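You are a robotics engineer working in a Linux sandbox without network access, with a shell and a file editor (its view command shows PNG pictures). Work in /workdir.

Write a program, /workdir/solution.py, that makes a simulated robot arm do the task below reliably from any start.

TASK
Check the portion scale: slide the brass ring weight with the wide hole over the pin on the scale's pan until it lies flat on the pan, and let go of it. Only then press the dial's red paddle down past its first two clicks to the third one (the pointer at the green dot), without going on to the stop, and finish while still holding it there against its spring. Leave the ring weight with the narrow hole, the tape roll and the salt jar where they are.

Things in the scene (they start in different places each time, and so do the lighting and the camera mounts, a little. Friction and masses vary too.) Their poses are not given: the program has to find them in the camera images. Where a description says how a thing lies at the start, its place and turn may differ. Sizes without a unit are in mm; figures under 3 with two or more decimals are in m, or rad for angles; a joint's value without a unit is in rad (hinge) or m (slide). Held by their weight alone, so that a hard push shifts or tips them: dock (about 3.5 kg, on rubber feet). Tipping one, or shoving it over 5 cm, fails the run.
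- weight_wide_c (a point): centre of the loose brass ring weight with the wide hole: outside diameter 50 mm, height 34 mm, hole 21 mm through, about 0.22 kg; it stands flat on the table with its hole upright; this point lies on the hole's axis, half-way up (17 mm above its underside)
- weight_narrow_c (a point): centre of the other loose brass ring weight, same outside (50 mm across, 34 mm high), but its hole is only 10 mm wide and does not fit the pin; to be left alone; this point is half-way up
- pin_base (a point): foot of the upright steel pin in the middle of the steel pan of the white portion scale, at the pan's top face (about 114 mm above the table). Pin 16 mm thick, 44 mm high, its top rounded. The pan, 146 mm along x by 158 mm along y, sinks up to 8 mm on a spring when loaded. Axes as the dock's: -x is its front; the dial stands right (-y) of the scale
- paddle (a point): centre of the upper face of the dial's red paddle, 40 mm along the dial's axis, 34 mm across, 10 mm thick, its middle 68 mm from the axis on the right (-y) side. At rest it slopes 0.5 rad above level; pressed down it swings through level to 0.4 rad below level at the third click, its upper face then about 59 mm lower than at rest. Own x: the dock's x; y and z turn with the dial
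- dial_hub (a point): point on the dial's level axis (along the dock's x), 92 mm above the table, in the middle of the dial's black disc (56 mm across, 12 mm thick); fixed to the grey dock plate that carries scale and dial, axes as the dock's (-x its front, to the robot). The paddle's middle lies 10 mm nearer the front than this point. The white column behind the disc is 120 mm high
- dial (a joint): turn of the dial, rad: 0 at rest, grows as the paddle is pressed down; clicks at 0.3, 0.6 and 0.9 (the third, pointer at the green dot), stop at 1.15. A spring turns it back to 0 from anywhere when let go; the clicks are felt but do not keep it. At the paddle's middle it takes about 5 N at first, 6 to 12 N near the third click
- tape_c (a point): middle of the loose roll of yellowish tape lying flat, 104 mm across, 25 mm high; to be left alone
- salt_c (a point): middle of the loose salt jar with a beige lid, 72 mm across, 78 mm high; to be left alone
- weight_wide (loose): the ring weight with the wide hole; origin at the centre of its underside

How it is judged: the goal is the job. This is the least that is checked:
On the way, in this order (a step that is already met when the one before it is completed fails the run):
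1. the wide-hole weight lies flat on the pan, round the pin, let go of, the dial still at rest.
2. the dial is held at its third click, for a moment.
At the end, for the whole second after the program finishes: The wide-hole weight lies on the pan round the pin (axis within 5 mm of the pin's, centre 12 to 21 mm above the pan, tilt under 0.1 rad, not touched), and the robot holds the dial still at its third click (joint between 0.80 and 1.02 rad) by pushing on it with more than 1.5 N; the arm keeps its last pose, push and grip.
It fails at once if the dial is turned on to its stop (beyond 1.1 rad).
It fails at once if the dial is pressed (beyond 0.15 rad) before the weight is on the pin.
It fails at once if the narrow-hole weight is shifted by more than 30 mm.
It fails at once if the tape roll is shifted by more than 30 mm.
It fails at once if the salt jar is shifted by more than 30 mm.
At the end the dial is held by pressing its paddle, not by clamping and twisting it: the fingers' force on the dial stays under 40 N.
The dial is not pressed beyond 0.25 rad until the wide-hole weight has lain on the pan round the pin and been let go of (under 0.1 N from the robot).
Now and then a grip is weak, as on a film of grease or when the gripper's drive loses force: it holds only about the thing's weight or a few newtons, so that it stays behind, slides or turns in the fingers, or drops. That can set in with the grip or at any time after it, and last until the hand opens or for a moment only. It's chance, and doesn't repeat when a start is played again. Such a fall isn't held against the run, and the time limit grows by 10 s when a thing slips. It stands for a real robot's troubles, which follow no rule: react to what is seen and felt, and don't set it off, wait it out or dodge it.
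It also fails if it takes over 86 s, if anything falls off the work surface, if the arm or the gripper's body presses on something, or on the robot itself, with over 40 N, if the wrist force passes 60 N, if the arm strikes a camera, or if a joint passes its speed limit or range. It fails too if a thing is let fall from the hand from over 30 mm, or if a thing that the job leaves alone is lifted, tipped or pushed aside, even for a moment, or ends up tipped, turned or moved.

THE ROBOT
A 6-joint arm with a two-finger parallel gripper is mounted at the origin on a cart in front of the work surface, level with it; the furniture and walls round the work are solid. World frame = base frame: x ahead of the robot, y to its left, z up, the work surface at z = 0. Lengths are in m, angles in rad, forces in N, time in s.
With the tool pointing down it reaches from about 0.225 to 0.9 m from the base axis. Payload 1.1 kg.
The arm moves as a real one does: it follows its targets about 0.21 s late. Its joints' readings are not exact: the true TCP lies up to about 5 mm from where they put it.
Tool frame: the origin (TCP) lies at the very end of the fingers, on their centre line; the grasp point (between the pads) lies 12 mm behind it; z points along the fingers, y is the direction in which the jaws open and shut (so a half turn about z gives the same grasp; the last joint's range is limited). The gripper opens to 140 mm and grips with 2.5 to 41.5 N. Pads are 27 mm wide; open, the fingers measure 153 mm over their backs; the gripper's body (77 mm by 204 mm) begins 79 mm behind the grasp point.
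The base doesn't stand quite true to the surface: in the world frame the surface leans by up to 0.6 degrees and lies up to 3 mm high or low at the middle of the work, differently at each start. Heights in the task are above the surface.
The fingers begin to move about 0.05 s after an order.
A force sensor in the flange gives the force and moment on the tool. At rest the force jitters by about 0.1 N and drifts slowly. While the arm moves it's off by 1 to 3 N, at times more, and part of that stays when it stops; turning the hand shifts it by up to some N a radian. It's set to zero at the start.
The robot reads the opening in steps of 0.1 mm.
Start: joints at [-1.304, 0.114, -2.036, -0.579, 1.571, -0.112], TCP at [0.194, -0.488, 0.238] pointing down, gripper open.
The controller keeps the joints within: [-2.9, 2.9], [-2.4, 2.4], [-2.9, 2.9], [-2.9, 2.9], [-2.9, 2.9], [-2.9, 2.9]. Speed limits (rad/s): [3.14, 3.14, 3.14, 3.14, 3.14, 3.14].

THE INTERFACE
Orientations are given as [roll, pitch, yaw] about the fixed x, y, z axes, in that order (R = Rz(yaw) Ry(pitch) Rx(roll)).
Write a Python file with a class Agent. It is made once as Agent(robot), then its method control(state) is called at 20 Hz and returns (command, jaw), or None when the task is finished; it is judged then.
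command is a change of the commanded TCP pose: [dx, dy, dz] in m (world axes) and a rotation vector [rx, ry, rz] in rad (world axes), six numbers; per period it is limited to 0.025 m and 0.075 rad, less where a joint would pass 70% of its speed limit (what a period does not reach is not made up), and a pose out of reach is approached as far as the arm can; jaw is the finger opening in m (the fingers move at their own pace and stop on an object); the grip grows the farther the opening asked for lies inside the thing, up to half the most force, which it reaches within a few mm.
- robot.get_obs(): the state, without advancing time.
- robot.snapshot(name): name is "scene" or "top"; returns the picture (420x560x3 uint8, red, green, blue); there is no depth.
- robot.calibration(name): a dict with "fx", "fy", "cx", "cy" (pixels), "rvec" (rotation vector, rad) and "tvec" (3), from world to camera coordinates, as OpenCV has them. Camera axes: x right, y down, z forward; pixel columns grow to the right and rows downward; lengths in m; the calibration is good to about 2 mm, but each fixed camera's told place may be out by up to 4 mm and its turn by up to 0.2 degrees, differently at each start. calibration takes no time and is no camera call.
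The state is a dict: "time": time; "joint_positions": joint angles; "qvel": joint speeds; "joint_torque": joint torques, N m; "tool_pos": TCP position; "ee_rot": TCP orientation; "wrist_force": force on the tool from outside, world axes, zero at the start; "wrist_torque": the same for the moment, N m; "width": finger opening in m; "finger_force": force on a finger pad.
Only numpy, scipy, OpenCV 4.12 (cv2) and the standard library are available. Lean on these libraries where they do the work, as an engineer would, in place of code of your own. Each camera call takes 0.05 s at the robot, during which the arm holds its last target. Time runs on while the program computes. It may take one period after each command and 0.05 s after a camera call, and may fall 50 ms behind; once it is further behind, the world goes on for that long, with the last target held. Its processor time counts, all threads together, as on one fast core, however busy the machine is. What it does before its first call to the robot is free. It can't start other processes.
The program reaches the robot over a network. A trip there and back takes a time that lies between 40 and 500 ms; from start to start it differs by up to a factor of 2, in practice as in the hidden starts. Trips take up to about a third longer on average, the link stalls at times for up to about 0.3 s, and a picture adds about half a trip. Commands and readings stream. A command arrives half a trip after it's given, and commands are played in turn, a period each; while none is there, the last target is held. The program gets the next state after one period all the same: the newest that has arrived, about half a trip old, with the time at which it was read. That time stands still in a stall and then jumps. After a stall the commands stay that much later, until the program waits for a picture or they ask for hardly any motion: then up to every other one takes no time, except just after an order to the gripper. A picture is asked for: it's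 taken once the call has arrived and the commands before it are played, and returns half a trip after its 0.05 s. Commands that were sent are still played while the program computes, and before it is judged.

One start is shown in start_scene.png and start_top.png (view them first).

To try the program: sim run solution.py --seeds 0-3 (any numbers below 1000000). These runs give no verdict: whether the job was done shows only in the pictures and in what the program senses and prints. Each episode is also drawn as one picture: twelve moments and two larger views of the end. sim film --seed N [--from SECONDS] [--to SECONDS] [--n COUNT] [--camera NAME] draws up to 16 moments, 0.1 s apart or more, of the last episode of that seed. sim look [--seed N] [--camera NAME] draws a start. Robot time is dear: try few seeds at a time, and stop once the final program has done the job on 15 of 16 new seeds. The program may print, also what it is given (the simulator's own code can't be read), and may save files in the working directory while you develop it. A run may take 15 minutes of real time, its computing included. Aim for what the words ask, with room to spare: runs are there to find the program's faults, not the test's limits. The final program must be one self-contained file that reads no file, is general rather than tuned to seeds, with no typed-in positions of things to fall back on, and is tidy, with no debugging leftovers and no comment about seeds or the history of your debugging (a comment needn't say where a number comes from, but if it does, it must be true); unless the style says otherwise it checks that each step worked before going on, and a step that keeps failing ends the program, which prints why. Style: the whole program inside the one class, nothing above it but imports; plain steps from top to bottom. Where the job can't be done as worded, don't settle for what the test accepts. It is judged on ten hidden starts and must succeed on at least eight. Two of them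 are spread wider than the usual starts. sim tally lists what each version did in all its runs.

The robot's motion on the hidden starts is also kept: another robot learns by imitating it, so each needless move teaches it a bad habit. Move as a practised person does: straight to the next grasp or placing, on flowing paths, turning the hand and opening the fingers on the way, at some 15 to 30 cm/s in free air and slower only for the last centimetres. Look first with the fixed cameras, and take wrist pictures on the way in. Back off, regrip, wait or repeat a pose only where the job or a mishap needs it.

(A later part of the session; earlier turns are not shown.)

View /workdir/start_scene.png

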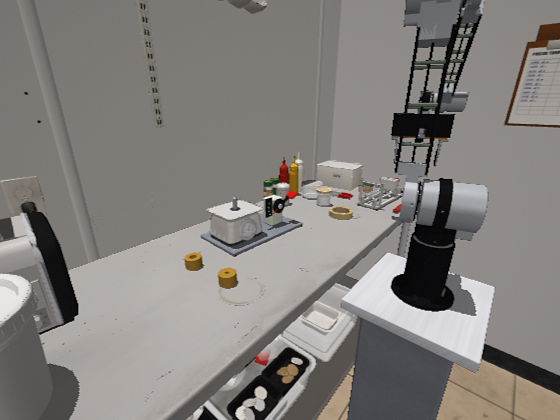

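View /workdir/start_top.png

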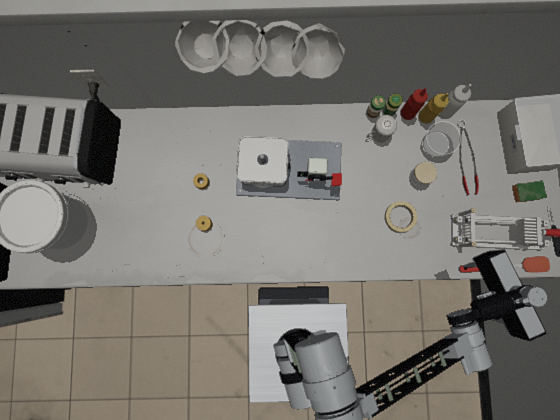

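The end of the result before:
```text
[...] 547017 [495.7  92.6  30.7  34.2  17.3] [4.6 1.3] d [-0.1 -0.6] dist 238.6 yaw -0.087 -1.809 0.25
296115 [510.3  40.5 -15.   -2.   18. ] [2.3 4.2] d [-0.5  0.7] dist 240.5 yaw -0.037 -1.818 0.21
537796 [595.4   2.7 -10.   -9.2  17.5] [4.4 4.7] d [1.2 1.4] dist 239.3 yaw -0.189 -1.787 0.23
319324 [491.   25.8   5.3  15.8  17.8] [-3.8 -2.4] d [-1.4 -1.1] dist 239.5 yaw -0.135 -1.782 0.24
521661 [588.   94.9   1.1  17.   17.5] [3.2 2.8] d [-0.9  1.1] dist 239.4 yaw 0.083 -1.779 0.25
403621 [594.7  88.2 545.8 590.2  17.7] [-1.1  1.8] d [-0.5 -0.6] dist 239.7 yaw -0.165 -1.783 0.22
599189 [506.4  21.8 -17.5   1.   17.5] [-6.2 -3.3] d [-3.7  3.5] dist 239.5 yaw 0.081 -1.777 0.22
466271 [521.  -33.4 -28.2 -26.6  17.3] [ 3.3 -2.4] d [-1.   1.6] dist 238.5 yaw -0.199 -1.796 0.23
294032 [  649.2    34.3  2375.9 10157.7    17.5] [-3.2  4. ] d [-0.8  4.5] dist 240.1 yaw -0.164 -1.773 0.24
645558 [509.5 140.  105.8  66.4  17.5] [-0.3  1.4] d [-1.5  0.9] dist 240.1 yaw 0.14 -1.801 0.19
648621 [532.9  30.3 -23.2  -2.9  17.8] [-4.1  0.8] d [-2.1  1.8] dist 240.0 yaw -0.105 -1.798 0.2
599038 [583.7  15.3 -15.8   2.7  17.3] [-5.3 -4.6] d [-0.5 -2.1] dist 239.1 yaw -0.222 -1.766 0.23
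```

```bash
cd /workdir; cat > dev/v0.py <<'E'
import cv2,numpy as np,pickle
from scipy.spatial.transform import Rotation as Rot
class Agent:
    def __init__(s,robot):
        s.robot=robot; s.log=[]; s.pics=[]; s.tag=''
        s.state=robot.get_obs(); s.pos=s.state['tool_pos'].copy(); s.rot=Rot.from_euler('xyz',s.state['ee_rot']); s.jaw=.14
        s.g=s.run()
    def control(s,st):
        s.state=st; c=next(s.g,None); s.log.append(dict(st,cmd=s.pos.copy(),jaw=s.jaw,tag=s.tag))
        if c is None: pickle.dump((s.log,s.pics),open('data/v0.pkl','wb'))
        return c
    def step(s,p,r=None):
        r=s.rot if r is None else r
        c=np.r_[p-s.pos,(r*s.rot.inv()).as_rotvec()]; s.pos=np.array(p); s.rot=r
        return c,s.jaw
    def go(s,p,T,yaw=None,lin=False):
        p=np.array(p,float);p0=s.pos.copy();r0=s.rot
        dr=np.zeros(3) if yaw is None else (Rot.from_euler('xyz',[np.pi,0,yaw])*r0.inv()).as_rotvec()
        n=int(T*20)
        for i in range(1,n+1):
            u=i/n; u=u if lin else u*u*(3-2*u)
            yield s.step(p0+(p-p0)*u,Rot.from_rotvec(dr*u)*r0)
    def hold(s,T): yield from s.go(s.pos,T)
    def snap(s):
        for k in('scene','top'): s.pics.append((k,s.robot.snapshot(k),s.robot.get_obs()))
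    def run(s):
        ring=np.array([.5691,.2578]);pin=np.array([.5814,.0217]);pad=pin+.2402*np.array([np.cos(-2.003),np.sin(-2.003)]);yaw=-.22
        s.jaw=.078;s.tag='app'
        yield from s.go([*ring,.22],3.5,-.72)
        yield from s.go([*ring,.010],1.5); yield from s.hold(.7)
        s.tag='grip';s.jaw=.03; yield from s.hold(1.2); s.snap()
        s.tag='lift';yield from s.go([*ring,.18],1.3)
        s.tag='carry';yield from s.go([*pin,.18],1.5); yield from s.hold(.8); s.snap()
        s.tag='ins';yield from s.go([*pin,.150],2,lin=True);yield from s.hold(.8)
        if s.state['wrist_force'][2]>4: print('jam');return
        s.tag='seat';yield from s.go([*pin,.130],.7);yield from s.go([*pin,.115],1.5,lin=True);yield from s.hold(.8)
        s.tag='rel';s.jaw=.078;yield from s.hold(.8)
        yield from s.go([*pin,.19],.8);s.jaw=0
        s.tag='topad';yield from s.go([*pad,.19],1.5,yaw);yield from s.go([*pad,.145],.7);yield from s.hold(.6);s.snap()
        ey=np.array([-np.sin(yaw),np.cos(yaw),0]); hub=np.r_[pad,0]+.0573*ey+[0,0,.092]
        def tip(a):
            e=.5-a; return hub-ey*(.068*np.cos(e)-.005*np.sin(e))+[0,0,.068*np.sin(e)+.005*np.cos(e)+.0065*abs(np.tan(e))]
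        s.tag='press';yield from s.go(tip(0),.8,lin=True)
        for a in np.linspace(0,.92,80): yield s.step(tip(a))
        s.tag='end';yield from s.hold(1);s.snap()
E
sim run dev/v0.py --seeds 0; python - <<'E'
import pickle,numpy as np,cv2
np.set_printoptions(precision=1,suppress=True,linewidth=200)
L,P=pickle.load(open('/workdir/data/v0.pkl','rb'))
for i,l in enumerate(L):
    if l['tag'] in('press',) or i%3==0: print(i,l['tag'],round(l['time'],2),l['cmd']*1e3,l['tool_pos']*1e3,l['wrist_force'],l['wrist_torque']*100,round(l['width']*1e3,1),round(l['finger_force'],1))
r=[]
for k,im,o in P: r.append(cv2.resize(im[100:290,150:340] if k=='scene' else im[80:270,180:370],None,fx=2.5,fy=2.5,interpolation=cv2.INTER_CUBIC))
cv2.imwrite('/workdir/pics/z.png',np.vstack([np.hstack(r[::2]),np.hstack(r[1::2])])[:,:,::-1])
E
```

View /workdir/pics/z.png

```text
seed 0: ran (31.92 s)
  peaks (forces smoothed over 0.04 s; joint_speed as a share of its limit): {'wrist_N': 15.78, 'joint_speed': 0.29}
seed 0 drawn, picture: /workdir/pics/film_17_0.png
1 run
0 app 0.0 [ 194.2 -486.6  237.7] [ 193.9 -487.   237.7] [0. 0. 0.] [-0.  -0.1  0.1] 139.7 0.0
3 app 0.0 [ 197.5 -480.   237.6] [ 193.9 -487.   237.7] [0. 0. 0.] [-0.  -0.1  0.1] 139.7 0.0
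6 app 0.15 [ 204.4 -466.2  237.2] [ 193.9 -487.   237.7] [-0.   0.1 -0.1] [0.7 1.1 0.4] 139.7 0.0
9 app 0.27 [ 214.7 -445.8  236.7] [ 193.9 -487.   237.8] [ 0.  -0.2 -0.1] [ 0.3 -1.7  0.8] 133.6 0.0
12 app 0.44 [ 228.  -419.5  236.1] [ 195.1 -484.9  238.3] [-0.5 -0.8 -0. ] [-1.4  2.9 -0.1] 98.2 0.0
15 app 0.59 [ 243.8 -388.1  235.4] [ 199.5 -476.5  238.1] [-1.1 -0.  -1.1] [-2.3  3.4 -2.1] 79.2 0.0
18 app 0.76 [ 261.9 -352.2  234.5] [ 208.  -460.3  237.8] [-1.9 -1.2  0.2] [-3.2  4.3  0.2] 78.0 0.0
21 app 0.89 [ 281.8 -312.6  233.6] [ 217.8 -441.4  237.5] [-1.  -0.7 -1.3] [-1.3  4.7 -0. ] 78.0 0.0
24 app 1.06 [ 303.3 -269.9  232.6] [ 233.3 -411.4  236.9] [-1.   0.3 -0.1] [-1.4  4.2  1.4] 78.0 0.0
27 app 1.18 [ 326.  -224.8  231.5] [ 246.8 -384.9  236.4] [-0.6 -0.4 -0.2] [-0.1  3.4  0.5] 78.0 0.0
30 app 1.34 [ 349.5 -178.2  230.4] [ 266.3 -347.1  235.7] [-1.6  0.  -1.3] [-4.1  6.3  0.4] 78.0 0.0
33 app 1.5 [ 373.5 -130.6  229.2] [ 287.3 -306.5  235. ] [-1.1  1.  -0.3] [1.2 7.9 1.2] 78.0 0.0
36 app 1.63 [397.6 -82.7 228.1] [ 306.2 -269.5  234.1] [-1.3 -0.3  0.8] [-2.   6.5  2. ] 78.0 0.0
39 app 1.8 [421.4 -35.4 227. ] [ 331.4 -220.1  232.9] [-2.4  0.1 -0.5] [-1.5  7.6  1.3] 78.0 0.0
42 app 1.93 [444.7  10.8 225.9] [ 350.6 -181.3  231.7] [-0.7  0.3 -0.4] [-0.4  7.3  1.6] 78.0 0.0
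45 app 2.1 [467.   55.2 224.8] [ 377.3 -125.8  230. ] [-2.8 -0.   0.4] [-0.  11.2  1. ] 78.0 0.0
48 app 2.26 [488.1  96.9 223.8] [402.3 -76.  228.9] [-2.3  0.5  0.6] [-0. 11.  2.] 78.0 0.0
51 app 2.41 [507.4 135.4 222.9] [425.7 -29.2 227.9] [-2.3 -0.1 -0.5] [ 1.  10.9  1.6] 78.0 0.0
54 app 2.56 [524.8 169.9 222.1] [448.4  16.3 226.9] [-3.1  0.   0.3] [ 1.6 11.5  0.9] 78.0 0.0
57 app 2.7 [539.8 199.6 221.4] [469.   57.7 226. ] [-3.5  0.7 -1.3] [ 0.8 12.8  1.8] 78.0 0.0
60 app 2.85 [552.1 224.  220.8] [489.8  99.  225.2] [-3.3 -1.1  0.3] [ 0.7 12.   0. ] 78.0 0.0
63 app 3.01 [561.3 242.3 220.4] [509.8 139.1 224.4] [-5.2 -1.3 -0.1] [-0.3 14.1  0.6] 78.0 0.0
66 app 3.16 [567.1 253.8 220.1] [526.4 172.9 223.5] [-4.2 -0.1 -0.8] [-0.3 14.2  1.1] 78.0 0.0
69 app 3.31 [569.1 257.8 220. ] [540.6 201.8 222.7] [-3.4 -0.9 -0.7] [-1.5 13.1  1.5] 78.0 0.0
72 app 3.46 [569.1 257.8 214.1] [552.1 225.3 222. ] [-4.3  0.5  0.4] [ 2.9 15.1  4.5] 78.0 0.0
75 app 3.61 [569.1 257.8 198.2] [560.8 242.3 221.5] [-4.5 -0.1 -1.6] [ 0.7 15.5  1.2] 78.0 0.0
78 app 3.75 [569.1 257.8 174.6] [566.1 251.7 221. ] [-4.4  0.2 -0.9] [ 2.2 13.4  2.3] 78.0 0.0
81 app 3.9 [569.1 257.8 146.1] [568.1 255.4 219.3] [-4.4 -0.6 -0.2] [-0.3 15.6  3.5] 78.0 0.0
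84 app 4.04 [569.1 257.8 115. ] [570.  256.8 212.9] [-4.4  0.1  1. ] [ 0.6 13.6  2.7] 78.0 0.0
87 app 4.21 [569.1 257.8  83.9] [569.8 256.9 193.2] [-3.5 -0.2  0.5] [ 0.9 14.2  2.4] 78.0 0.0
90 app 4.36 [569.1 257.8  55.4] [569.9 257.  169. ] [-4.5 -0.3 -0.5] [-1.  14.8  4.4] 78.0 0.0
93 app 4.51 [569.1 257.8  31.8] [570.  257.1 140.5] [-4.1 -0.2 -0.1] [-0.5 15.8  1.5] 78.0 0.0
96 app 4.65 [569.1 257.8  15.9] [569.9 257.1 111.5] [-3.8 -0.2 -0.3] [-1.4 15.5  1.8] 78.0 0.0
99 app 4.8 [569.1 257.8  10. ] [569.7 257.   81.2] [-4.7 -0.3 -0.5] [ 0.6 14.7  2.8] 78.0 0.0
102 app 4.95 [569.1 257.8  10. ] [569.5 256.9  53.7] [-4.  -0.  -0.3] [ 0.1 15.4  3.7] 78.0 0.0
105 app 5.11 [569.1 257.8  10. ] [569.1 256.8  30.4] [-5.3 -0.2 -0.8] [-0.5 17.1  2.7] 78.0 0.0
108 app 5.25 [569.1 257.8  10. ] [569.  256.7  17.5] [-4.5 -1.2 -0.3] [ 0.  13.   1.4] 78.0 0.0
111 app 5.41 [569.1 257.8  10. ] [569.4 257.   12.7] [-4.4  0.3 -0.2] [ 0.  14.9  2.2] 78.0 0.0
114 grip 5.56 [569.1 257.8  10. ] [569.6 257.2  11.9] [-4.2 -0.2  0.2] [-0.6 15.5  1.8] 78.0 0.0
117 grip 5.71 [569.1 257.8  10. ] [569.6 257.2  11.4] [-4.2 -0.5  0.1] [-0.8 13.8  1.5] 78.0 0.0
120 grip 5.82 [569.1 257.8  10. ] [569.5 257.2  11.2] [-4.2 -0.1  0.1] [-1.  16.   3.1] 78.0 0.0
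123 grip 6.0 [569.1 257.8  10. ] [569.3 257.1  10.8] [-3.9 -0.1  0.1] [-1.9 15.4  1.3] 70.6 0.0
126 grip 6.15 [569.1 257.8  10. ] [569.2 257.1  10.7] [-4.7 -0.3  0.9] [-8.7 30.   2.5] 48.7 20.7
129 grip 6.31 [569.1 257.8  10. ] [569.2 257.1  10.7] [-4.5 -0.1 -0.1] [-5.5 19.3  1.7] 48.7 20.7
132 grip 6.46 [569.1 257.8  10. ] [569.2 257.1  10.7] [-4.4 -0.2 -0. ] [-4.9 20.8  0.7] 48.7 20.7
135 grip 6.61 [569.1 257.8  10. ] [569.2 257.1  10.7] [-4.2  0.  -0.1] [-7.2 20.3  1.6] 48.7 20.7
138 lift 6.73 [569.1 257.8  10.7] [569.2 257.1  10.7] [-4.2 -0.2  0.2] [-4.2 18.3  2.7] 48.7 20.7
141 lift 7.95 [569.1 257.8  20.8] [569.2 257.1  10.7] [-4.1 -0.2 -0. ] [-8.2 20.   2.1] 48.7 20.7
144 lift 8.1 [569.1 257.8  40.3] [569.2 257.1  10.7] [-4.1 -0.1  0.1] [-10.   18.4   2.2] 48.7 20.7
147 lift 8.24 [569.1 257.8  66.1] [569.2 257.1  10.7] [-4.  -0.2 -0.4] [-5.8 13.1  3.3] 48.7 20.7
150 lift 8.4 [569.1 257.8  95. ] [568.3 256.9  14.8] [-4.7 -0.  -2.4] [ 0.7 15.6  4. ] 48.7 20.7
153 lift 8.53 [569.1 257.8 123.9] [568.2 256.8  27.7] [-4.2  0.8 -3.4] [-0.3 13.6  2.6] 48.7 20.7
156 lift 8.69 [569.1 257.8 149.7] [569.  257.1  48.7] [-4.5 -0.3 -2.7] [ 2. 14.  1.] 48.7 20.7
159 lift 8.84 [569.1 257.8 169.2] [569.2 257.2  72.9] [-4.7  0.1 -2.8] [ 1.9 14.5  2.3] 48.7 20.7
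162 lift 8.97 [569.1 257.8 179.3] [569.3 257.2  97. ] [-4.2 -1.2 -1.6] [-3.  13.6 -0.2] 48.7 20.7
165 carry 9.13 [569.3 254.8 180. ] [569.5 257.3 126.3] [-4.1 -0.2 -1.7] [ 0.2 16.3  2.1] 48.7 20.7
168 carry 9.3 [570.  240.3 180. ] [569.6 257.3 153.5] [-4.4 -0.4 -2.5] [-0.5 15.   1.9] 48.7 20.7
171 carry 9.44 [571.3 216.4 180. ] [569.6 257.3 170.1] [-4.8  0.3 -1.1] [-0.9 14.9  2.1] 48.7 20.8
174 carry 9.6 [572.8 185.9 180. ] [569.2 256.9 178. ] [-4.2 -0.1 -1.5] [ 2.7 16.9  2.6] 48.7 20.7
177 carry 9.73 [574.6 151.5 180. ] [570.  251.6 180.1] [-4.   0.6 -2.1] [ 5.3 13.9  2. ] 48.7 20.7
180 carry 9.9 [576.5 116.3 180. ] [570.3 233.2 180.1] [-5.1  1.1 -2.2] [ 4.5 15.8  1.1] 48.7 20.7
183 carry 10.05 [578.2  82.9 180. ] [572.  208.1 180.5] [-4.5  1.8 -2.2] [ 6.9 14.3  1.7] 48.7 20.7
186 carry 10.2 [579.7  54.3 180. ] [573.8 177.3 180.7] [-5.   0.9 -2.9] [ 2.8 19.8  2.1] 48.7 20.7
189 carry 10.35 [580.8  33.2 180. ] [575.7 143.4 180.8] [-4.5 -0.8 -2.6] [-0.8 14.9  1.7] 48.7 20.7
192 carry 10.49 [581.4  22.5 180. ] [577.4 111.  180.8] [-4.1 -0.6 -2.1] [ 0.6 17.5  3.2] 48.7 20.7
195 carry 10.62 [581.4  21.7 180. ] [578.8  82.2 180.8] [-3.6 -0.6 -1.8] [-2.1 15.1  1.7] 48.7 20.7
198 carry 10.8 [581.4  21.7 180. ] [580.2  50.5 180.8] [-4.9 -1.1 -1.9] [-3.4 13.7  4. ] 48.7 20.7
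201 carry 10.95 [581.4  21.7 180. ] [581.1  32.2 180.7] [-3.6 -0.6 -2.4] [-4.7 12.8  3.1] 48.7 20.7
204 carry 11.09 [581.4  21.7 180. ] [581.4  24.3 180.7] [-4.5 -0.5 -2.3] [-2.5 14.3  5. ] 48.7 20.7
207 carry 11.23 [581.4  21.7 180. ] [581.5  22.1 180.7] [-4.7  0.3 -2.5] [ 0.5 16.9  3.2] 48.7 20.7
210 ins 11.4 [581.4  21.7 179.2] [581.6  21.6 180.7] [-5.   0.1 -2.3] [-0.4 17.3  2.6] 48.7 20.8
213 ins 12.55 [581.4  21.7 177. ] [581.6  21.  180.8] [-4.4  0.2 -2.4] [ 0.1 15.3  2.9] 48.7 20.7
216 ins 12.72 [581.4  21.7 174.8] [581.6  21.  180.8] [-4.5  0.4 -2.7] [ 1.3 15.1  3.1] 48.7 20.7
219 ins 12.86 [581.4  21.7 172.5] [581.7  21.  180.9] [-4.4  0.1 -2.5] [ 0.8 14.7  2.9] 48.7 20.7
222 ins 13.01 [581.4  21.7 170.2] [581.8  21.  180. ] [-4.  -0.3 -1.8] [ 1.9 14.8  2.3] 48.7 20.7
225 ins 13.17 [581.4  21.7 168. ] [581.6  21.  177.3] [-4.6  0.2 -1.6] [ 0.8 15.3  3. ] 48.7 20.7
228 ins 13.3 [581.4  21.7 165.8] [581.6  21.  175.1] [-4.3 -0.7 -2.3] [-0.9 14.2  0.8] 48.7 20.7
231 ins 13.47 [581.4  21.7 163.5] [581.6  21.  172.6] [-5.2  0.3 -1.7] [ 0.6 16.2  2.1] 48.7 20.7
234 ins 13.62 [581.4  21.7 161.2] [581.6  21.  170.3] [-4.5 -0.  -2. ] [ 0.5 14.2  1.7] 48.7 20.7
237 ins 13.72 [581.4  21.7 159. ] [581.6  21.  168.7] [-4.5 -0.2 -2. ] [-2.4 13.3  2.7] 48.7 20.8
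240 ins 13.92 [581.4  21.7 156.8] [581.6  21.  165.9] [-4.8 -0.1 -1.7] [ 1.2 15.6  2.6] 48.7 20.7
243 ins 14.06 [581.4  21.7 154.5] [581.6  20.8 163.8] [-5.8 -0.4 -0.6] [-24.1  40.5   2.5] 48.7 20.7
246 ins 14.21 [581.4  21.7 152.2] [581.4  20.5 161.6] [-7.  -1.8  0.8] [-41.   77.8   0.8] 48.7 20.7
249 ins 14.36 [581.4  21.7 150. ] [581.4  20.4 159.4] [-8.9 -2.5  2.2] [-53.6 114.7   0.7] 48.7 20.7
252 ins 14.52 [581.4  21.7 150. ] [581.5  20.2 157.3] [-10.1  -3.3   4.4] [-74.5 144.5   0.7] 48.7 20.7
255 ins 14.67 [581.4  21.7 150. ] [581.1  19.6 154.9] [-10.7  -4.8   2.8] [-105.8  160.7    3.7] 48.7 20.7
258 ins 14.8 [581.4  21.7 150. ] [580.3  19.4 151.7] [-9.1 -4.8  0.2] [-102.5  121.9    3.7] 48.7 20.7
261 ins 14.97 [581.4  21.7 150. ] [580.3  19.3 150.1] [-9.2 -4.9  0.4] [-104.8  123.9    3.8] 48.7 20.7
264 ins 15.12 [581.4  21.7 150. ] [580.3  19.3 149.8] [-9.5 -4.9  0.5] [-104.4  130.     2.9] 48.7 20.7
267 seat 15.27 [581.4  21.7 148.9] [580.3  19.3 149.7] [-9.6 -5.   0.8] [-105.5  133.     1.9] 48.7 20.7
270 seat 15.4 [581.4  21.7 144.2] [580.3  19.3 149.7] [-9.7 -5.   0.7] [-106.   133.2    4. ] 48.7 20.7
273 seat 15.56 [581.4  21.7 137.9] [580.3  19.3 149.7] [-9.7 -5.2  0.7] [-105.8  130.1    4.1] 48.7 20.7
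276 seat 15.71 [581.4  21.7 132.4] [580.4  19.3 149.5] [-9.5 -4.9  1.1] [-107.1  136.     1.4] 48.7 20.7
279 seat 15.85 [581.4  21.7 130. ] [580.3  19.3 147.4] [-10.4  -5.1   0.8] [-110.7  140.9    4.3] 48.7 20.7
282 seat 16.02 [581.4  21.7 128.5] [580.3  19.2 142. ] [-10.3  -5.4   0.7] [-113.5  137.7    4.1] 48.7 20.7
285 seat 16.15 [581.4  21.7 127. ] [580.2  19.2 136.9] [-9.8 -5.4  0. ] [-111.7  133.1    2.3] 48.7 20.7
288 seat 16.32 [581.4  21.7 125.5] [580.2  19.2 131.8] [-10.   -4.9   0.5] [-102.   125.2    4.4] 48.7 20.7
291 seat 16.4 [581.4  21.7 124. ] [580.2  19.2 130.4] [-10.5  -5.4   0.5] [-102.4  128.5    2.2] 48.7 20.7
294 seat 16.57 [581.4  21.7 122.5] [580.2  19.2 128.3] [-9.8 -5.   0.3] [-104.7  129.5    2.3] 48.7 20.7
297 seat 16.75 [581.4  21.7 121. ] [580.2  19.2 126.6] [-10.3  -4.7   0.4] [-100.9  131.3    4.5] 48.7 20.7
300 seat 16.9 [581.4  21.7 119.5] [580.2  19.2 125.3] [-9.6 -5.2  0.6] [-102.9  130.1    2.9] 48.7 20.7
303 seat 17.07 [581.4  21.7 118. ] [580.2  19.2 123.8] [-10.   -5.5   0.8] [-102.5  131.3    1.7] 48.7 20.7
306 seat 17.22 [581.4  21.7 116.5] [580.2  19.2 122.2] [-10.2  -5.2   0.5] [-102.4  131.     2.1] 48.7 20.7
309 seat 17.37 [581.4  21.7 115. ] [580.2  19.2 120.7] [-10.1  -5.5   0.3] [-100.6  127.     3.6] 48.7 20.7
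312 seat 17.5 [581.4  21.7 115. ] [580.2  19.2 119.4] [-11.5  -6.    2.3] [-97.7 146.5   2.4] 48.7 20.8
315 seat 17.67 [581.4  21.7 115. ] [580.2  19.2 118.2] [-13.8  -5.6   3.8] [-93.  190.4   2.5] 48.7 20.8
318 seat 17.82 [581.4  21.7 115. ] [580.2  19.2 116.9] [-14.7  -4.9   5.5] [-87.6 207.5   3.2] 48.7 20.8
321 seat 17.97 [581.4  21.7 115. ] [580.3  19.2 115.9] [-14.9  -4.8   6.6] [-85.5 220.2   2.7] 48.7 20.8
324 seat 18.09 [581.4  21.7 115. ] [580.3  19.2 115.8] [-16.5  -5.    8.8] [-84.4 252.7   2.9] 48.7 20.8
327 rel 18.25 [581.4  21.7 115. ] [580.3  19.2 115.8] [-16.5  -5.    8.8] [-84.7 254.8   3. ] 48.7 20.8
330 rel 18.42 [581.4  21.7 115. ] [580.3  19.2 115.8] [-16.4  -5.    8.6] [-86.7 257.1   3.7] 48.7 20.8
333 rel 18.57 [581.4  21.7 115. ] [580.3  19.2 115.8] [-16.5  -4.9   8.8] [-87.  255.1   3.4] 48.7 20.8
336 rel 18.71 [581.4  21.7 115. ] [581.8  20.3 115.9] [-4.6  0.2 -0.2] [-0.8 15.3  3.8] 67.1 0.0
339 rel 18.87 [581.4  21.7 115. ] [581.8  20.6 115.7] [-4.6  0.  -0.3] [-0.3 15.8  3.3] 77.6 0.0
342 rel 19.02 [581.4  21.7 115.8] [581.8  20.9 115.7] [-4.4 -0.5 -0.4] [-0.6 13.6  0.8] 78.0 0.0
345 rel 19.14 [581.4  21.7 126.7] [581.7  21.  115.6] [-4.4 -0.4 -0.4] [-0.7 13.7  0.4] 78.0 0.0
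348 rel 19.32 [581.4  21.7 145.5] [581.6  21.  115.6] [-4.3 -0.2 -0.4] [-0.7 15.   2. ] 78.0 0.0
351 rel 19.47 [581.4  21.7 166.3] [581.5  21.  115.5] [-4.5 -0.2 -0.3] [-0.3 14.3  0.7] 78.0 0.0
354 rel 19.58 [581.4  21.7 183.1] [580.9  21.  117.1] [-3.6  0.3 -0.9] [ 1.3 14.7  2.4] 78.0 0.0
357 rel 19.76 [581.4  21.7 190. ] [581.4  21.  131.2] [-4.6 -0.4 -0.8] [-0.8 14.9  4.2] 78.0 0.0
360 topad 19.91 [578.6  15.6 190. ] [582.   21.  150.1] [-4.3 -0.5 -0.3] [-0.4 12.3  1.9] 78.0 0.0
363 topad 20.07 [570.9  -1.  190. ] [582.3  20.9 170.4] [-3.8  0.1 -1. ] [ 0.1 14.7  2.3] 78.0 0.0
366 topad 20.22 [559.7 -25.4 190. ] [582.3  20.9 184.4] [-4.9 -0.5  0. ] [ 0.8 15.7  0.9] 76.5 0.0
369 topad 20.37 [546.  -55.1 190. ] [581.1  20.  189.2] [-4.6 -0.5 -0. ] [ 0.9 16.   1.5] 49.1 0.0
372 topad 20.48 [531.1 -87.4 190. ] [578.9  14.2 190.4] [-3.9  0.6 -0.1] [4.3 9.  3.2] 25.6 0.0
375 topad 20.67 [ 516.2 -119.6  190. ] [568.4  -7.4 190.3] [-4.5  0.5 -1. ] [ 2.3 15.4  0.9] 0.9 0.0
378 topad 20.79 [ 502.5 -149.3  190. ] [559.2 -27.8 190.5] [-5.3 -0.6  0. ] [ 2.5 16.6  3.2] 0.4 0.0
381 topad 20.97 [ 491.3 -173.7  190. ] [543.7 -62.1 190.7] [-5.3 -1.2 -0.9] [-0.3 19.7  3.8] 0.4 0.0
384 topad 21.11 [ 483.6 -190.3  190. ] [530.  -92.1 190.7] [-5.1 -0.5  0.5] [-2.3 21.7  3.9] 0.4 0.0
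387 topad 21.26 [ 480.8 -196.4  190. ] [ 515.6 -123.4  190.8] [-5.7 -1.2 -0. ] [-2.4 22.5  5. ] 0.4 0.0
390 topad 21.41 [ 480.8 -196.4  184.7] [ 502.4 -151.8  190.7] [-7.2 -0.2  0. ] [-5.5 24.6  4.6] 0.4 0.0
393 topad 21.57 [ 480.8 -196.4  172.3] [ 491.2 -175.6  190.7] [-7.7 -1.4 -0.8] [-8.6 28.8  5.7] 0.4 0.0
396 topad 21.68 [ 480.8 -196.4  158.1] [ 485.6 -187.5  190.7] [-7.9 -1.8 -0.2] [-9.3 26.6  6. ] 0.4 0.0
399 topad 21.86 [ 480.8 -196.4  147.5] [ 482.3 -195.1  190.1] [-7.8 -2.6  0.5] [-8.7 27.   5.3] 0.4 0.0
402 topad 22.02 [ 480.8 -196.4  145. ] [ 481.7 -196.5  182.5] [-7.9 -2.1  0.1] [-6.5 28.   6.1] 0.4 0.0
405 topad 22.16 [ 480.8 -196.4  145. ] [ 481.2 -196.8  170.3] [-8.6 -2.2 -0.4] [-7.3 26.6  7. ] 0.4 0.0
408 topad 22.29 [ 480.8 -196.4  145. ] [ 480.9 -196.9  158.6] [-8.  -2.1  0.1] [-4.4 27.8  5.9] 0.4 0.0
411 topad 22.47 [ 480.8 -196.4  145. ] [ 480.7 -196.9  148.7] [-8.4 -2.  -0.3] [-6.9 27.3  6.3] 0.4 0.0
414 press 22.62 [ 480.8 -196.4  144.2] [ 481.  -197.1  146.7] [-8.2 -2.5  0. ] [-7.5 28.2  4.3] 0.4 0.0
415 press 23.69 [ 480.8 -196.4  143.4] [ 481.  -197.1  145.7] [-8.1 -2.6  0. ] [-7.1 27.1  6. ] 0.4 0.0
416 press 23.74 [ 480.8 -196.4  142.7] [ 481.  -197.1  145.7] [-8.  -2.4 -0. ] [-7.5 29.3  4.8] 0.4 0.0
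417 press 23.78 [ 480.8 -196.4  141.9] [ 481.  -197.1  145.7] [-7.9 -2.4  0.2] [-8.1 28.1  4.8] 0.4 0.0
418 press 23.81 [ 480.8 -196.4  141.1] [ 481.  -197.1  145.8] [-8.1 -2.4  0.1] [-7.4 27.7  5.5] 0.4 0.0
419 press 23.9 [ 480.8 -196.4  140.3] [ 481.  -197.1  145.7] [-8.  -2.4  0.1] [-7.  26.7  4.7] 0.4 0.0
420 press 23.94 [ 480.8 -196.4  139.5] [ 481.  -197.1  145.7] [-7.8 -2.4  0.2] [-6.9 26.7  4.6] 0.4 0.0
421 press 23.99 [ 480.8 -196.4  138.8] [ 481.  -197.2  145.7] [-8.1 -2.5  0.1] [-6.8 25.2  5.7] 0.4 0.0
422 press 24.05 [ 480.8 -196.4  138. ] [ 481.  -197.2  145.7] [-7.9 -2.4 -0.2] [-8.9 26.3  5.4] 0.4 0.0
423 press 24.06 [ 480.8 -196.4  137.2] [ 481.  -197.2  145.7] [-8.  -2.5 -0.2] [-7.3 27.2  6.2] 0.4 0.0
424 press 24.06 [ 480.8 -196.4  136.4] [ 481.  -197.2  145.7] [-8.  -2.5 -0.2] [-7.3 27.2  6.2] 0.4 0.0
425 press 24.06 [ 480.8 -196.4  135.7] [ 481.  -197.2  145.7] [-8.  -2.5 -0.2] [-7.3 27.2  6.2] 0.4 0.0
426 press 24.06 [ 480.8 -196.4  134.9] [ 481.  -197.2  145.7] [-8.  -2.5 -0.2] [-7.3 27.2  6.2] 0.4 0.0
427 press 24.27 [ 480.8 -196.4  134.1] [ 481.  -197.2  143.8] [-7.7 -2.5  0.2] [-8.1 25.8  7.9] 0.4 0.0
428 press 24.34 [ 480.8 -196.4  133.3] [ 481.  -197.1  142.7] [-7.8 -3.1  0.5] [-9.  24.5  5.4] 0.4 0.0
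429 press 24.38 [ 480.8 -196.4  132.5] [ 480.9 -197.1  142.1] [-8.  -2.8  0.3] [-8.6 26.2  4.9] 0.4 0.0
430 press 24.45 [ 480.8 -196.4  132.5] [ 480.9 -197.1  141.5] [-8.2 -2.9  0.3] [-8.4 26.9  5.5] 0.4 0.0
431 press 24.5 [ 480.7 -196.8  131.8] [ 480.9 -197.1  141.3] [-8.4 -2.7  0.2] [-7.3 27.3  6.1] 0.4 0.0
432 press 24.53 [ 480.6 -197.2  131. ] [ 480.9 -197.1  141.2] [-8.3 -2.6  0.4] [-6.8 29.7  6.5] 0.4 0.0
433 press 24.56 [ 480.5 -197.6  130.2] [ 481.  -197.1  141.2] [-8.3 -2.2  0.4] [-5.4 29.6  6.4] 0.4 0.0
434 press 24.64 [ 480.4 -198.   129.4] [ 481.1 -197.2  140.7] [-8.4 -2.1  0.4] [-6.7 28.8  7.4] 0.4 0.0
435 press 24.7 [ 480.3 -198.4  128.7] [ 481.1 -197.2  140. ] [-8.8 -2.1  0.2] [-5.8 28.   5.5] 0.4 0.0
436 press 24.75 [ 480.3 -198.8  127.9] [ 481.  -197.2  139.3] [-9.  -2.2  0.1] [-7.5 30.6  6.9] 0.4 0.0
437 press 24.79 [ 480.2 -199.1  127.1] [ 481.  -197.2  138.7] [-8.9 -2.2  0.3] [-4.5 28.   7.5] 0.4 0.0
438 press 24.82 [ 480.1 -199.5  126.3] [ 481.  -197.2  138.2] [-8.3 -2.  -0.3] [-5.9 29.7  6.2] 0.4 0.0
439 press 24.9 [ 480.  -199.9  125.5] [ 481.  -197.1  137. ] [-8.5 -2.2  0.1] [-7.5 28.1  6. ] 0.4 0.0
440 press 24.95 [ 479.9 -200.2  124.7] [ 481.  -197.1  136.3] [-8.2 -2.3 -0.1] [-6.2 28.   6.2] 0.4 0.0
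441 press 25.0 [ 479.9 -200.5  123.9] [ 481.  -197.1  135.5] [-8.2 -2.6 -0.1] [-5.3 26.1  6. ] 0.4 0.0
442 press 25.05 [ 479.8 -200.9  123.1] [ 481.  -197.1  134.7] [-8.  -2.5 -0.1] [-8.1 26.   6. ] 0.4 0.0
443 press 25.09 [ 479.7 -201.2  122.3] [ 481.  -197.2  134.1] [-8.  -2.1 -0.4] [-7.6 28.4  3.8] 0.4 0.0
444 press 25.13 [ 479.6 -201.5  121.5] [ 480.9 -197.4  133.5] [-7.9 -2.3 -0.2] [-5.  26.6  6.9] 0.4 0.0
445 press 25.2 [ 479.6 -201.8  120.7] [ 481.1 -197.7  132.6] [-10.   -0.5   4.4] [24.9 66.6  5.7] 0.4 2.3
446 press 25.24 [ 479.5 -202.1  119.8] [ 481.1 -198.   132.2] [-10.8  -1.    4.9] [25.1 86.6  4.4] 0.4 2.4
447 press 25.27 [ 479.4 -202.4  119. ] [ 481.  -198.2  131.8] [-11.1  -0.7   5.2] [25.3 87.8  4.3] 0.4 2.5
448 press 25.35 [ 479.4 -202.7  118.2] [ 480.9 -198.8  130.8] [-11.9  -0.4   5.7] [27.4 98.5  3.8] 0.4 2.8
449 press 25.39 [ 479.3 -203.   117.4] [ 480.9 -199.1  130.2] [-11.3  -0.6   6.2] [ 25.  101.2   4.6] 0.4 3.0
450 press 25.43 [ 479.3 -203.2  116.5] [ 480.8 -199.4  129.7] [-11.5  -0.4   6.2] [ 27.3 104.2   1.7] 0.4 3.1
451 press 25.5 [ 479.2 -203.5  115.7] [ 480.7 -200.   128.6] [-12.   -0.3   7.1] [ 28.5 109.8   5. ] 0.4 3.3
452 press 25.53 [ 479.2 -203.7  114.9] [ 480.7 -200.3  128.1] [-12.3  -0.6   7.4] [ 26.5 114.4   3.6] 0.4 3.3
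453 press 25.6 [ 479.1 -204.   114. ] [ 480.6 -200.8  127.1] [-11.9  -0.9   7.1] [ 23.2 113.5   3.1] 0.4 3.4
454 press 25.64 [ 479.  -204.2  113.2] [ 480.5 -201.1  126.4] [-12.3  -0.4   7.1] [ 22.9 114.5   2.2] 0.4 3.4
455 press 25.7 [ 479.  -204.4  112.4] [ 480.4 -201.6  125.5] [-12.3  -1.1   7.5] [ 17.8 113.1   4.1] 0.4 3.3
456 press 25.73 [ 479.  -204.6  111.5] [ 480.3 -201.8  124.9] [-12.4  -0.7   7.5] [ 18.7 110.7   2.8] 0.4 3.2
457 press 25.79 [ 478.9 -204.8  110.7] [ 480.2 -202.3  124. ] [-12.   -1.1   6.7] [ 11.5 106.3   2.9] 0.4 3.0
458 press 25.85 [ 478.9 -205.   109.8] [ 480.1 -202.7  123. ] [-11.7  -1.6   6.1] [  4.6 104.1   2.4] 0.4 2.7
459 press 25.9 [ 478.8 -205.2  109. ] [ 480.  -203.1  122.1] [-11.4  -1.6   5.4] [ 1.  95.7  4.6] 0.4 2.5
460 press 25.94 [ 478.8 -205.4  108.1] [ 480.  -203.4  121.4] [-10.9  -2.1   5.3] [-2.  92.   2.1] 0.4 2.3
461 press 25.99 [ 478.7 -205.5  107.3] [ 479.9 -203.7  120.6] [-11.2  -2.3   5.4] [-7.6 85.8  4.4] 0.4 2.1
462 press 26.05 [ 478.7 -205.7  106.4] [ 479.8 -204.1  119.5] [-10.8  -2.6   5.1] [-15.6  84.4   3.7] 0.4 2.0
463 press 26.1 [ 478.7 -205.8  105.6] [ 479.7 -204.4  118.6] [-10.5  -3.1   5.1] [-27.5  80.9   3.7] 0.4 1.9
464 press 26.14 [ 478.6 -206.   104.7] [ 479.6 -204.6  117.9] [-10.2  -3.7   3.9] [-33.2  79.3   0.6] 0.4 1.8
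465 press 26.16 [ 478.6 -206.1  103.9] [ 479.6 -204.7  117.6] [-10.3  -4.1   3.8] [-35.4  80.6   4.5] 0.4 1.8
466 press 26.25 [ 478.6 -206.2  103. ] [ 479.5 -205.2  116. ] [-10.8  -4.2   4.6] [-47.3  84.3   5.5] 0.4 1.9
467 press 26.29 [ 478.6 -206.4  102.1] [ 479.4 -205.5  115.3] [-11.   -4.1   4.2] [-51.8  87.4   4.4] 0.4 2.0
468 press 26.33 [ 478.5 -206.5  101.3] [ 479.4 -205.7  114.6] [-11.1  -4.6   4.9] [-54.5  93.    2.7] 0.4 2.2
469 press 26.39 [ 478.5 -206.6  100.4] [ 479.4 -205.9  113.7] [-11.4  -4.9   5.6] [-59.7  97.3   3.7] 0.4 2.4
470 press 26.43 [ 478.5 -206.6   99.5] [ 479.3 -206.1  113.1] [-11.7  -5.    5.7] [-56.5 101.7   3.1] 0.4 2.5
471 press 26.5 [ 478.5 -206.7   98.7] [ 479.3 -206.4  111.9] [-12.3  -4.3   6.7] [-54.2 110.3   3.8] 0.4 2.8
472 press 26.54 [ 478.5 -206.8   97.8] [ 479.2 -206.6  111.3] [-12.1  -4.    6.7] [-51.7 113.7   2.4] 0.4 3.0
473 press 26.59 [ 478.5 -206.9   97. ] [ 479.2 -206.8  110.5] [-12.8  -4.5   7.3] [-49.9 119.7   0.6] 0.4 3.3
474 press 26.65 [ 478.4 -206.9   96.2] [ 479.2 -207.1  109.5] [-12.8  -4.    7.4] [-49.3 126.3   2.2] 0.4 3.5
475 press 26.7 [ 478.4 -207.    95.5] [ 479.1 -207.2  108.7] [-13.1  -3.7   7.7] [-46.7 130.6   4. ] 0.4 3.7
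476 press 26.73 [ 478.4 -207.    94.8] [ 479.1 -207.4  108.2] [-13.   -4.3   7.8] [-46.3 129.9   3.5] 0.4 3.8
477 press 26.77 [ 478.4 -207.    94.1] [ 479.1 -207.5  107.5] [-13.1  -4.2   8.1] [-46.6 133.5   3.3] 0.4 3.9
478 press 26.83 [ 478.4 -207.    93.4] [ 479.1 -207.7  106.5] [-13.4  -4.2   8.5] [-47.4 136.4   1.9] 0.4 4.0
479 press 26.88 [ 478.4 -207.    92.6] [ 479.  -207.9  105.7] [-13.7  -4.2   8.4] [-46.2 138.6   2.8] 0.4 4.0
480 press 26.92 [ 478.4 -207.    91.9] [ 479.  -208.   105.1] [-13.3  -4.    8.2] [-49.3 139.5   2.9] 0.4 4.0
481 press 26.92 [ 478.4 -207.    91.2] [ 479.  -208.   105.1] [-13.3  -4.    8.2] [-49.3 139.5   2.9] 0.4 4.0
482 press 26.92 [ 478.4 -207.    90.5] [ 479.  -208.   105.1] [-13.3  -4.    8.2] [-49.3 139.5   2.9] 0.4 4.0
483 press 26.92 [ 478.4 -207.    89.8] [ 479.  -208.   105.1] [-13.3  -4.    8.2] [-49.3 139.5   2.9] 0.4 4.0
484 press 27.12 [ 478.4 -206.9   89.1] [ 478.8 -208.5  101.4] [-12.2  -4.6   6.8] [-60.4 124.2   5.3] 0.4 3.5
485 press 27.16 [ 478.4 -206.9   88.3] [ 478.8 -208.6  100.8] [-12.1  -4.9   6.9] [-62.5 121.4   3.7] 0.4 3.4
486 press 27.23 [ 478.5 -206.8   87.6] [ 478.7 -208.7   99.5] [-11.7  -4.6   5.9] [-65.2 113.    4.6] 0.4 3.0
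487 press 27.3 [ 478.5 -206.8   86.9] [ 478.7 -208.8   98.3] [-11.   -5.2   5. ] [-70.9 107.2   4.9] 0.4 2.8
488 press 27.33 [ 478.5 -206.7   86.2] [ 478.7 -208.8   97.8] [-11.   -4.8   5. ] [-68.  100.1   6.4] 0.4 2.8
489 press 27.38 [ 478.5 -206.6   85.5] [ 478.7 -208.8   97.1] [-11.2  -5.    5.6] [-64.2 100.    7.1] 0.4 2.9
490 press 27.44 [ 478.5 -206.5   84.8] [ 478.7 -208.9   96.4] [-11.4  -5.    6.1] [-62.8 104.9   8.6] 0.4 2.9
491 press 27.46 [ 478.6 -206.4   84.1] [ 478.7 -208.9   96.1] [-11.5  -5.1   6. ] [-61.  105.3   7.2] 0.4 2.9
492 press 27.54 [ 478.6 -206.3   83.4] [ 478.7 -208.9   95. ] [-11.3  -5.    6. ] [-65.4 104.3   8.3] 0.4 2.9
493 press 27.58 [ 478.6 -206.2   82.7] [ 478.7 -208.9   94.4] [-11.6  -4.9   6.2] [-64.2 104.    7.5] 0.4 3.0
494 press 27.64 [ 478.6 -206.1   82. ] [ 478.7 -209.    93.6] [-12.1  -4.9   6. ] [-64.4 108.    8.5] 0.4 3.1
495 press 27.7 [ 478.7 -205.9   81.3] [ 478.7 -209.    92.8] [-12.1  -5.2   6.3] [-64.9 114.2   7. ] 0.4 3.3
496 press 27.73 [ 478.7 -205.8   80.6] [ 478.7 -209.    92.4] [-12.3  -5.2   6.5] [-63.5 116.3   7.6] 0.4 3.4
497 press 27.8 [ 478.7 -205.6   79.9] [ 478.7 -209.    91.5] [-12.7  -5.    7.4] [-59.7 124.5   8.1] 0.4 3.7
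498 press 27.85 [ 478.8 -205.5   79.2] [ 478.7 -209.    90.8] [-13.4  -4.7   7.9] [-54.4 126.8   9.4] 0.4 4.0
499 press 27.89 [ 478.8 -205.3   78.5] [ 478.7 -209.    90.3] [-13.   -4.3   8.2] [-47.5 130.    8.5] 0.4 4.2
500 press 27.95 [ 478.8 -205.1   77.8] [ 478.7 -209.    89.5] [-13.4  -4.4   9. ] [-39.6 136.4   7.8] 0.4 4.5
501 press 27.98 [ 478.9 -204.9   77.1] [ 478.7 -209.    89.1] [-13.7  -4.1   9.1] [-33.6 137.2   9.7] 0.4 4.6
502 press 28.05 [ 478.9 -204.7   76.4] [ 478.8 -208.9   88.2] [-13.5  -3.3  10. ] [-22.3 140.    8.7] 0.4 4.9
503 press 28.1 [ 479.  -204.5   75.7] [ 478.8 -208.9   87.5] [-13.2  -3.1  10.4] [-17.5 142.8  10.1] 0.4 5.1
504 press 28.15 [ 479.  -204.3   75.1] [ 478.8 -208.9   86.8] [-13.3  -2.7   9.9] [-10.9 143.6   8.5] 0.4 5.2
505 press 28.2 [ 479.1 -204.1   74.4] [ 478.8 -208.8   86.2] [-13.8  -2.5  10.2] [ -7.5 145.6   9.4] 0.4 5.3
506 press 28.25 [ 479.1 -203.8   73.7] [ 478.8 -208.8   85.5] [-13.7  -2.4  10.3] [ -1.5 143.3   8.1] 0.4 5.4
507 press 28.3 [ 479.2 -203.6   73.1] [ 478.8 -208.7   84.8] [-13.5  -1.8  10.9] [  4.5 141.8   5.8] 0.4 5.3
508 press 28.35 [ 479.2 -203.3   72.4] [ 478.8 -208.6   84.1] [-13.2  -2.3  10.7] [ -0.9 140.    9.3] 0.4 5.3
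509 press 28.39 [ 479.3 -203.1   71.7] [ 478.9 -208.5   83.5] [-13.   -2.5  10.5] [ -5.3 139.    9.5] 0.4 5.2
510 end 28.42 [ 479.3 -203.1   71.7] [ 478.8 -208.5   83.1] [-13.5  -2.5  10.7] [ -6.4 138.3   8.2] 0.4 5.1
513 end 28.42 [ 479.3 -203.1   71.7] [ 478.8 -208.5   83.1] [-13.5  -2.5  10.7] [ -6.4 138.3   8.2] 0.4 5.1
516 end 28.73 [ 479.3 -203.1   71.7] [ 478.9 -207.6   78.6] [-11.5  -3.6   7.4] [-36.  105.5   7.1] 0.4 3.8
519 end 28.88 [ 479.3 -203.1   71.7] [ 479.  -207.1   76.3] [-11.9  -4.6   6.6] [-51.5  99.1   8.5] 0.4 3.5
522 end 29.05 [ 479.3 -203.1   71.7] [ 479.1 -206.6   74.6] [-11.9  -4.6   6.9] [-53.8 107.6   7.3] 0.4 3.8
525 end 29.2 [ 479.3 -203.1   71.7] [ 479.2 -206.3   73.5] [-12.1  -5.3   7.6] [-54.2 112.7   8.7] 0.4 4.0
528 end 29.35 [ 479.3 -203.1   71.7] [ 479.2 -206.2   73.3] [-12.2  -4.9   8. ] [-53.6 117.4   9.5] 0.4 4.1
```

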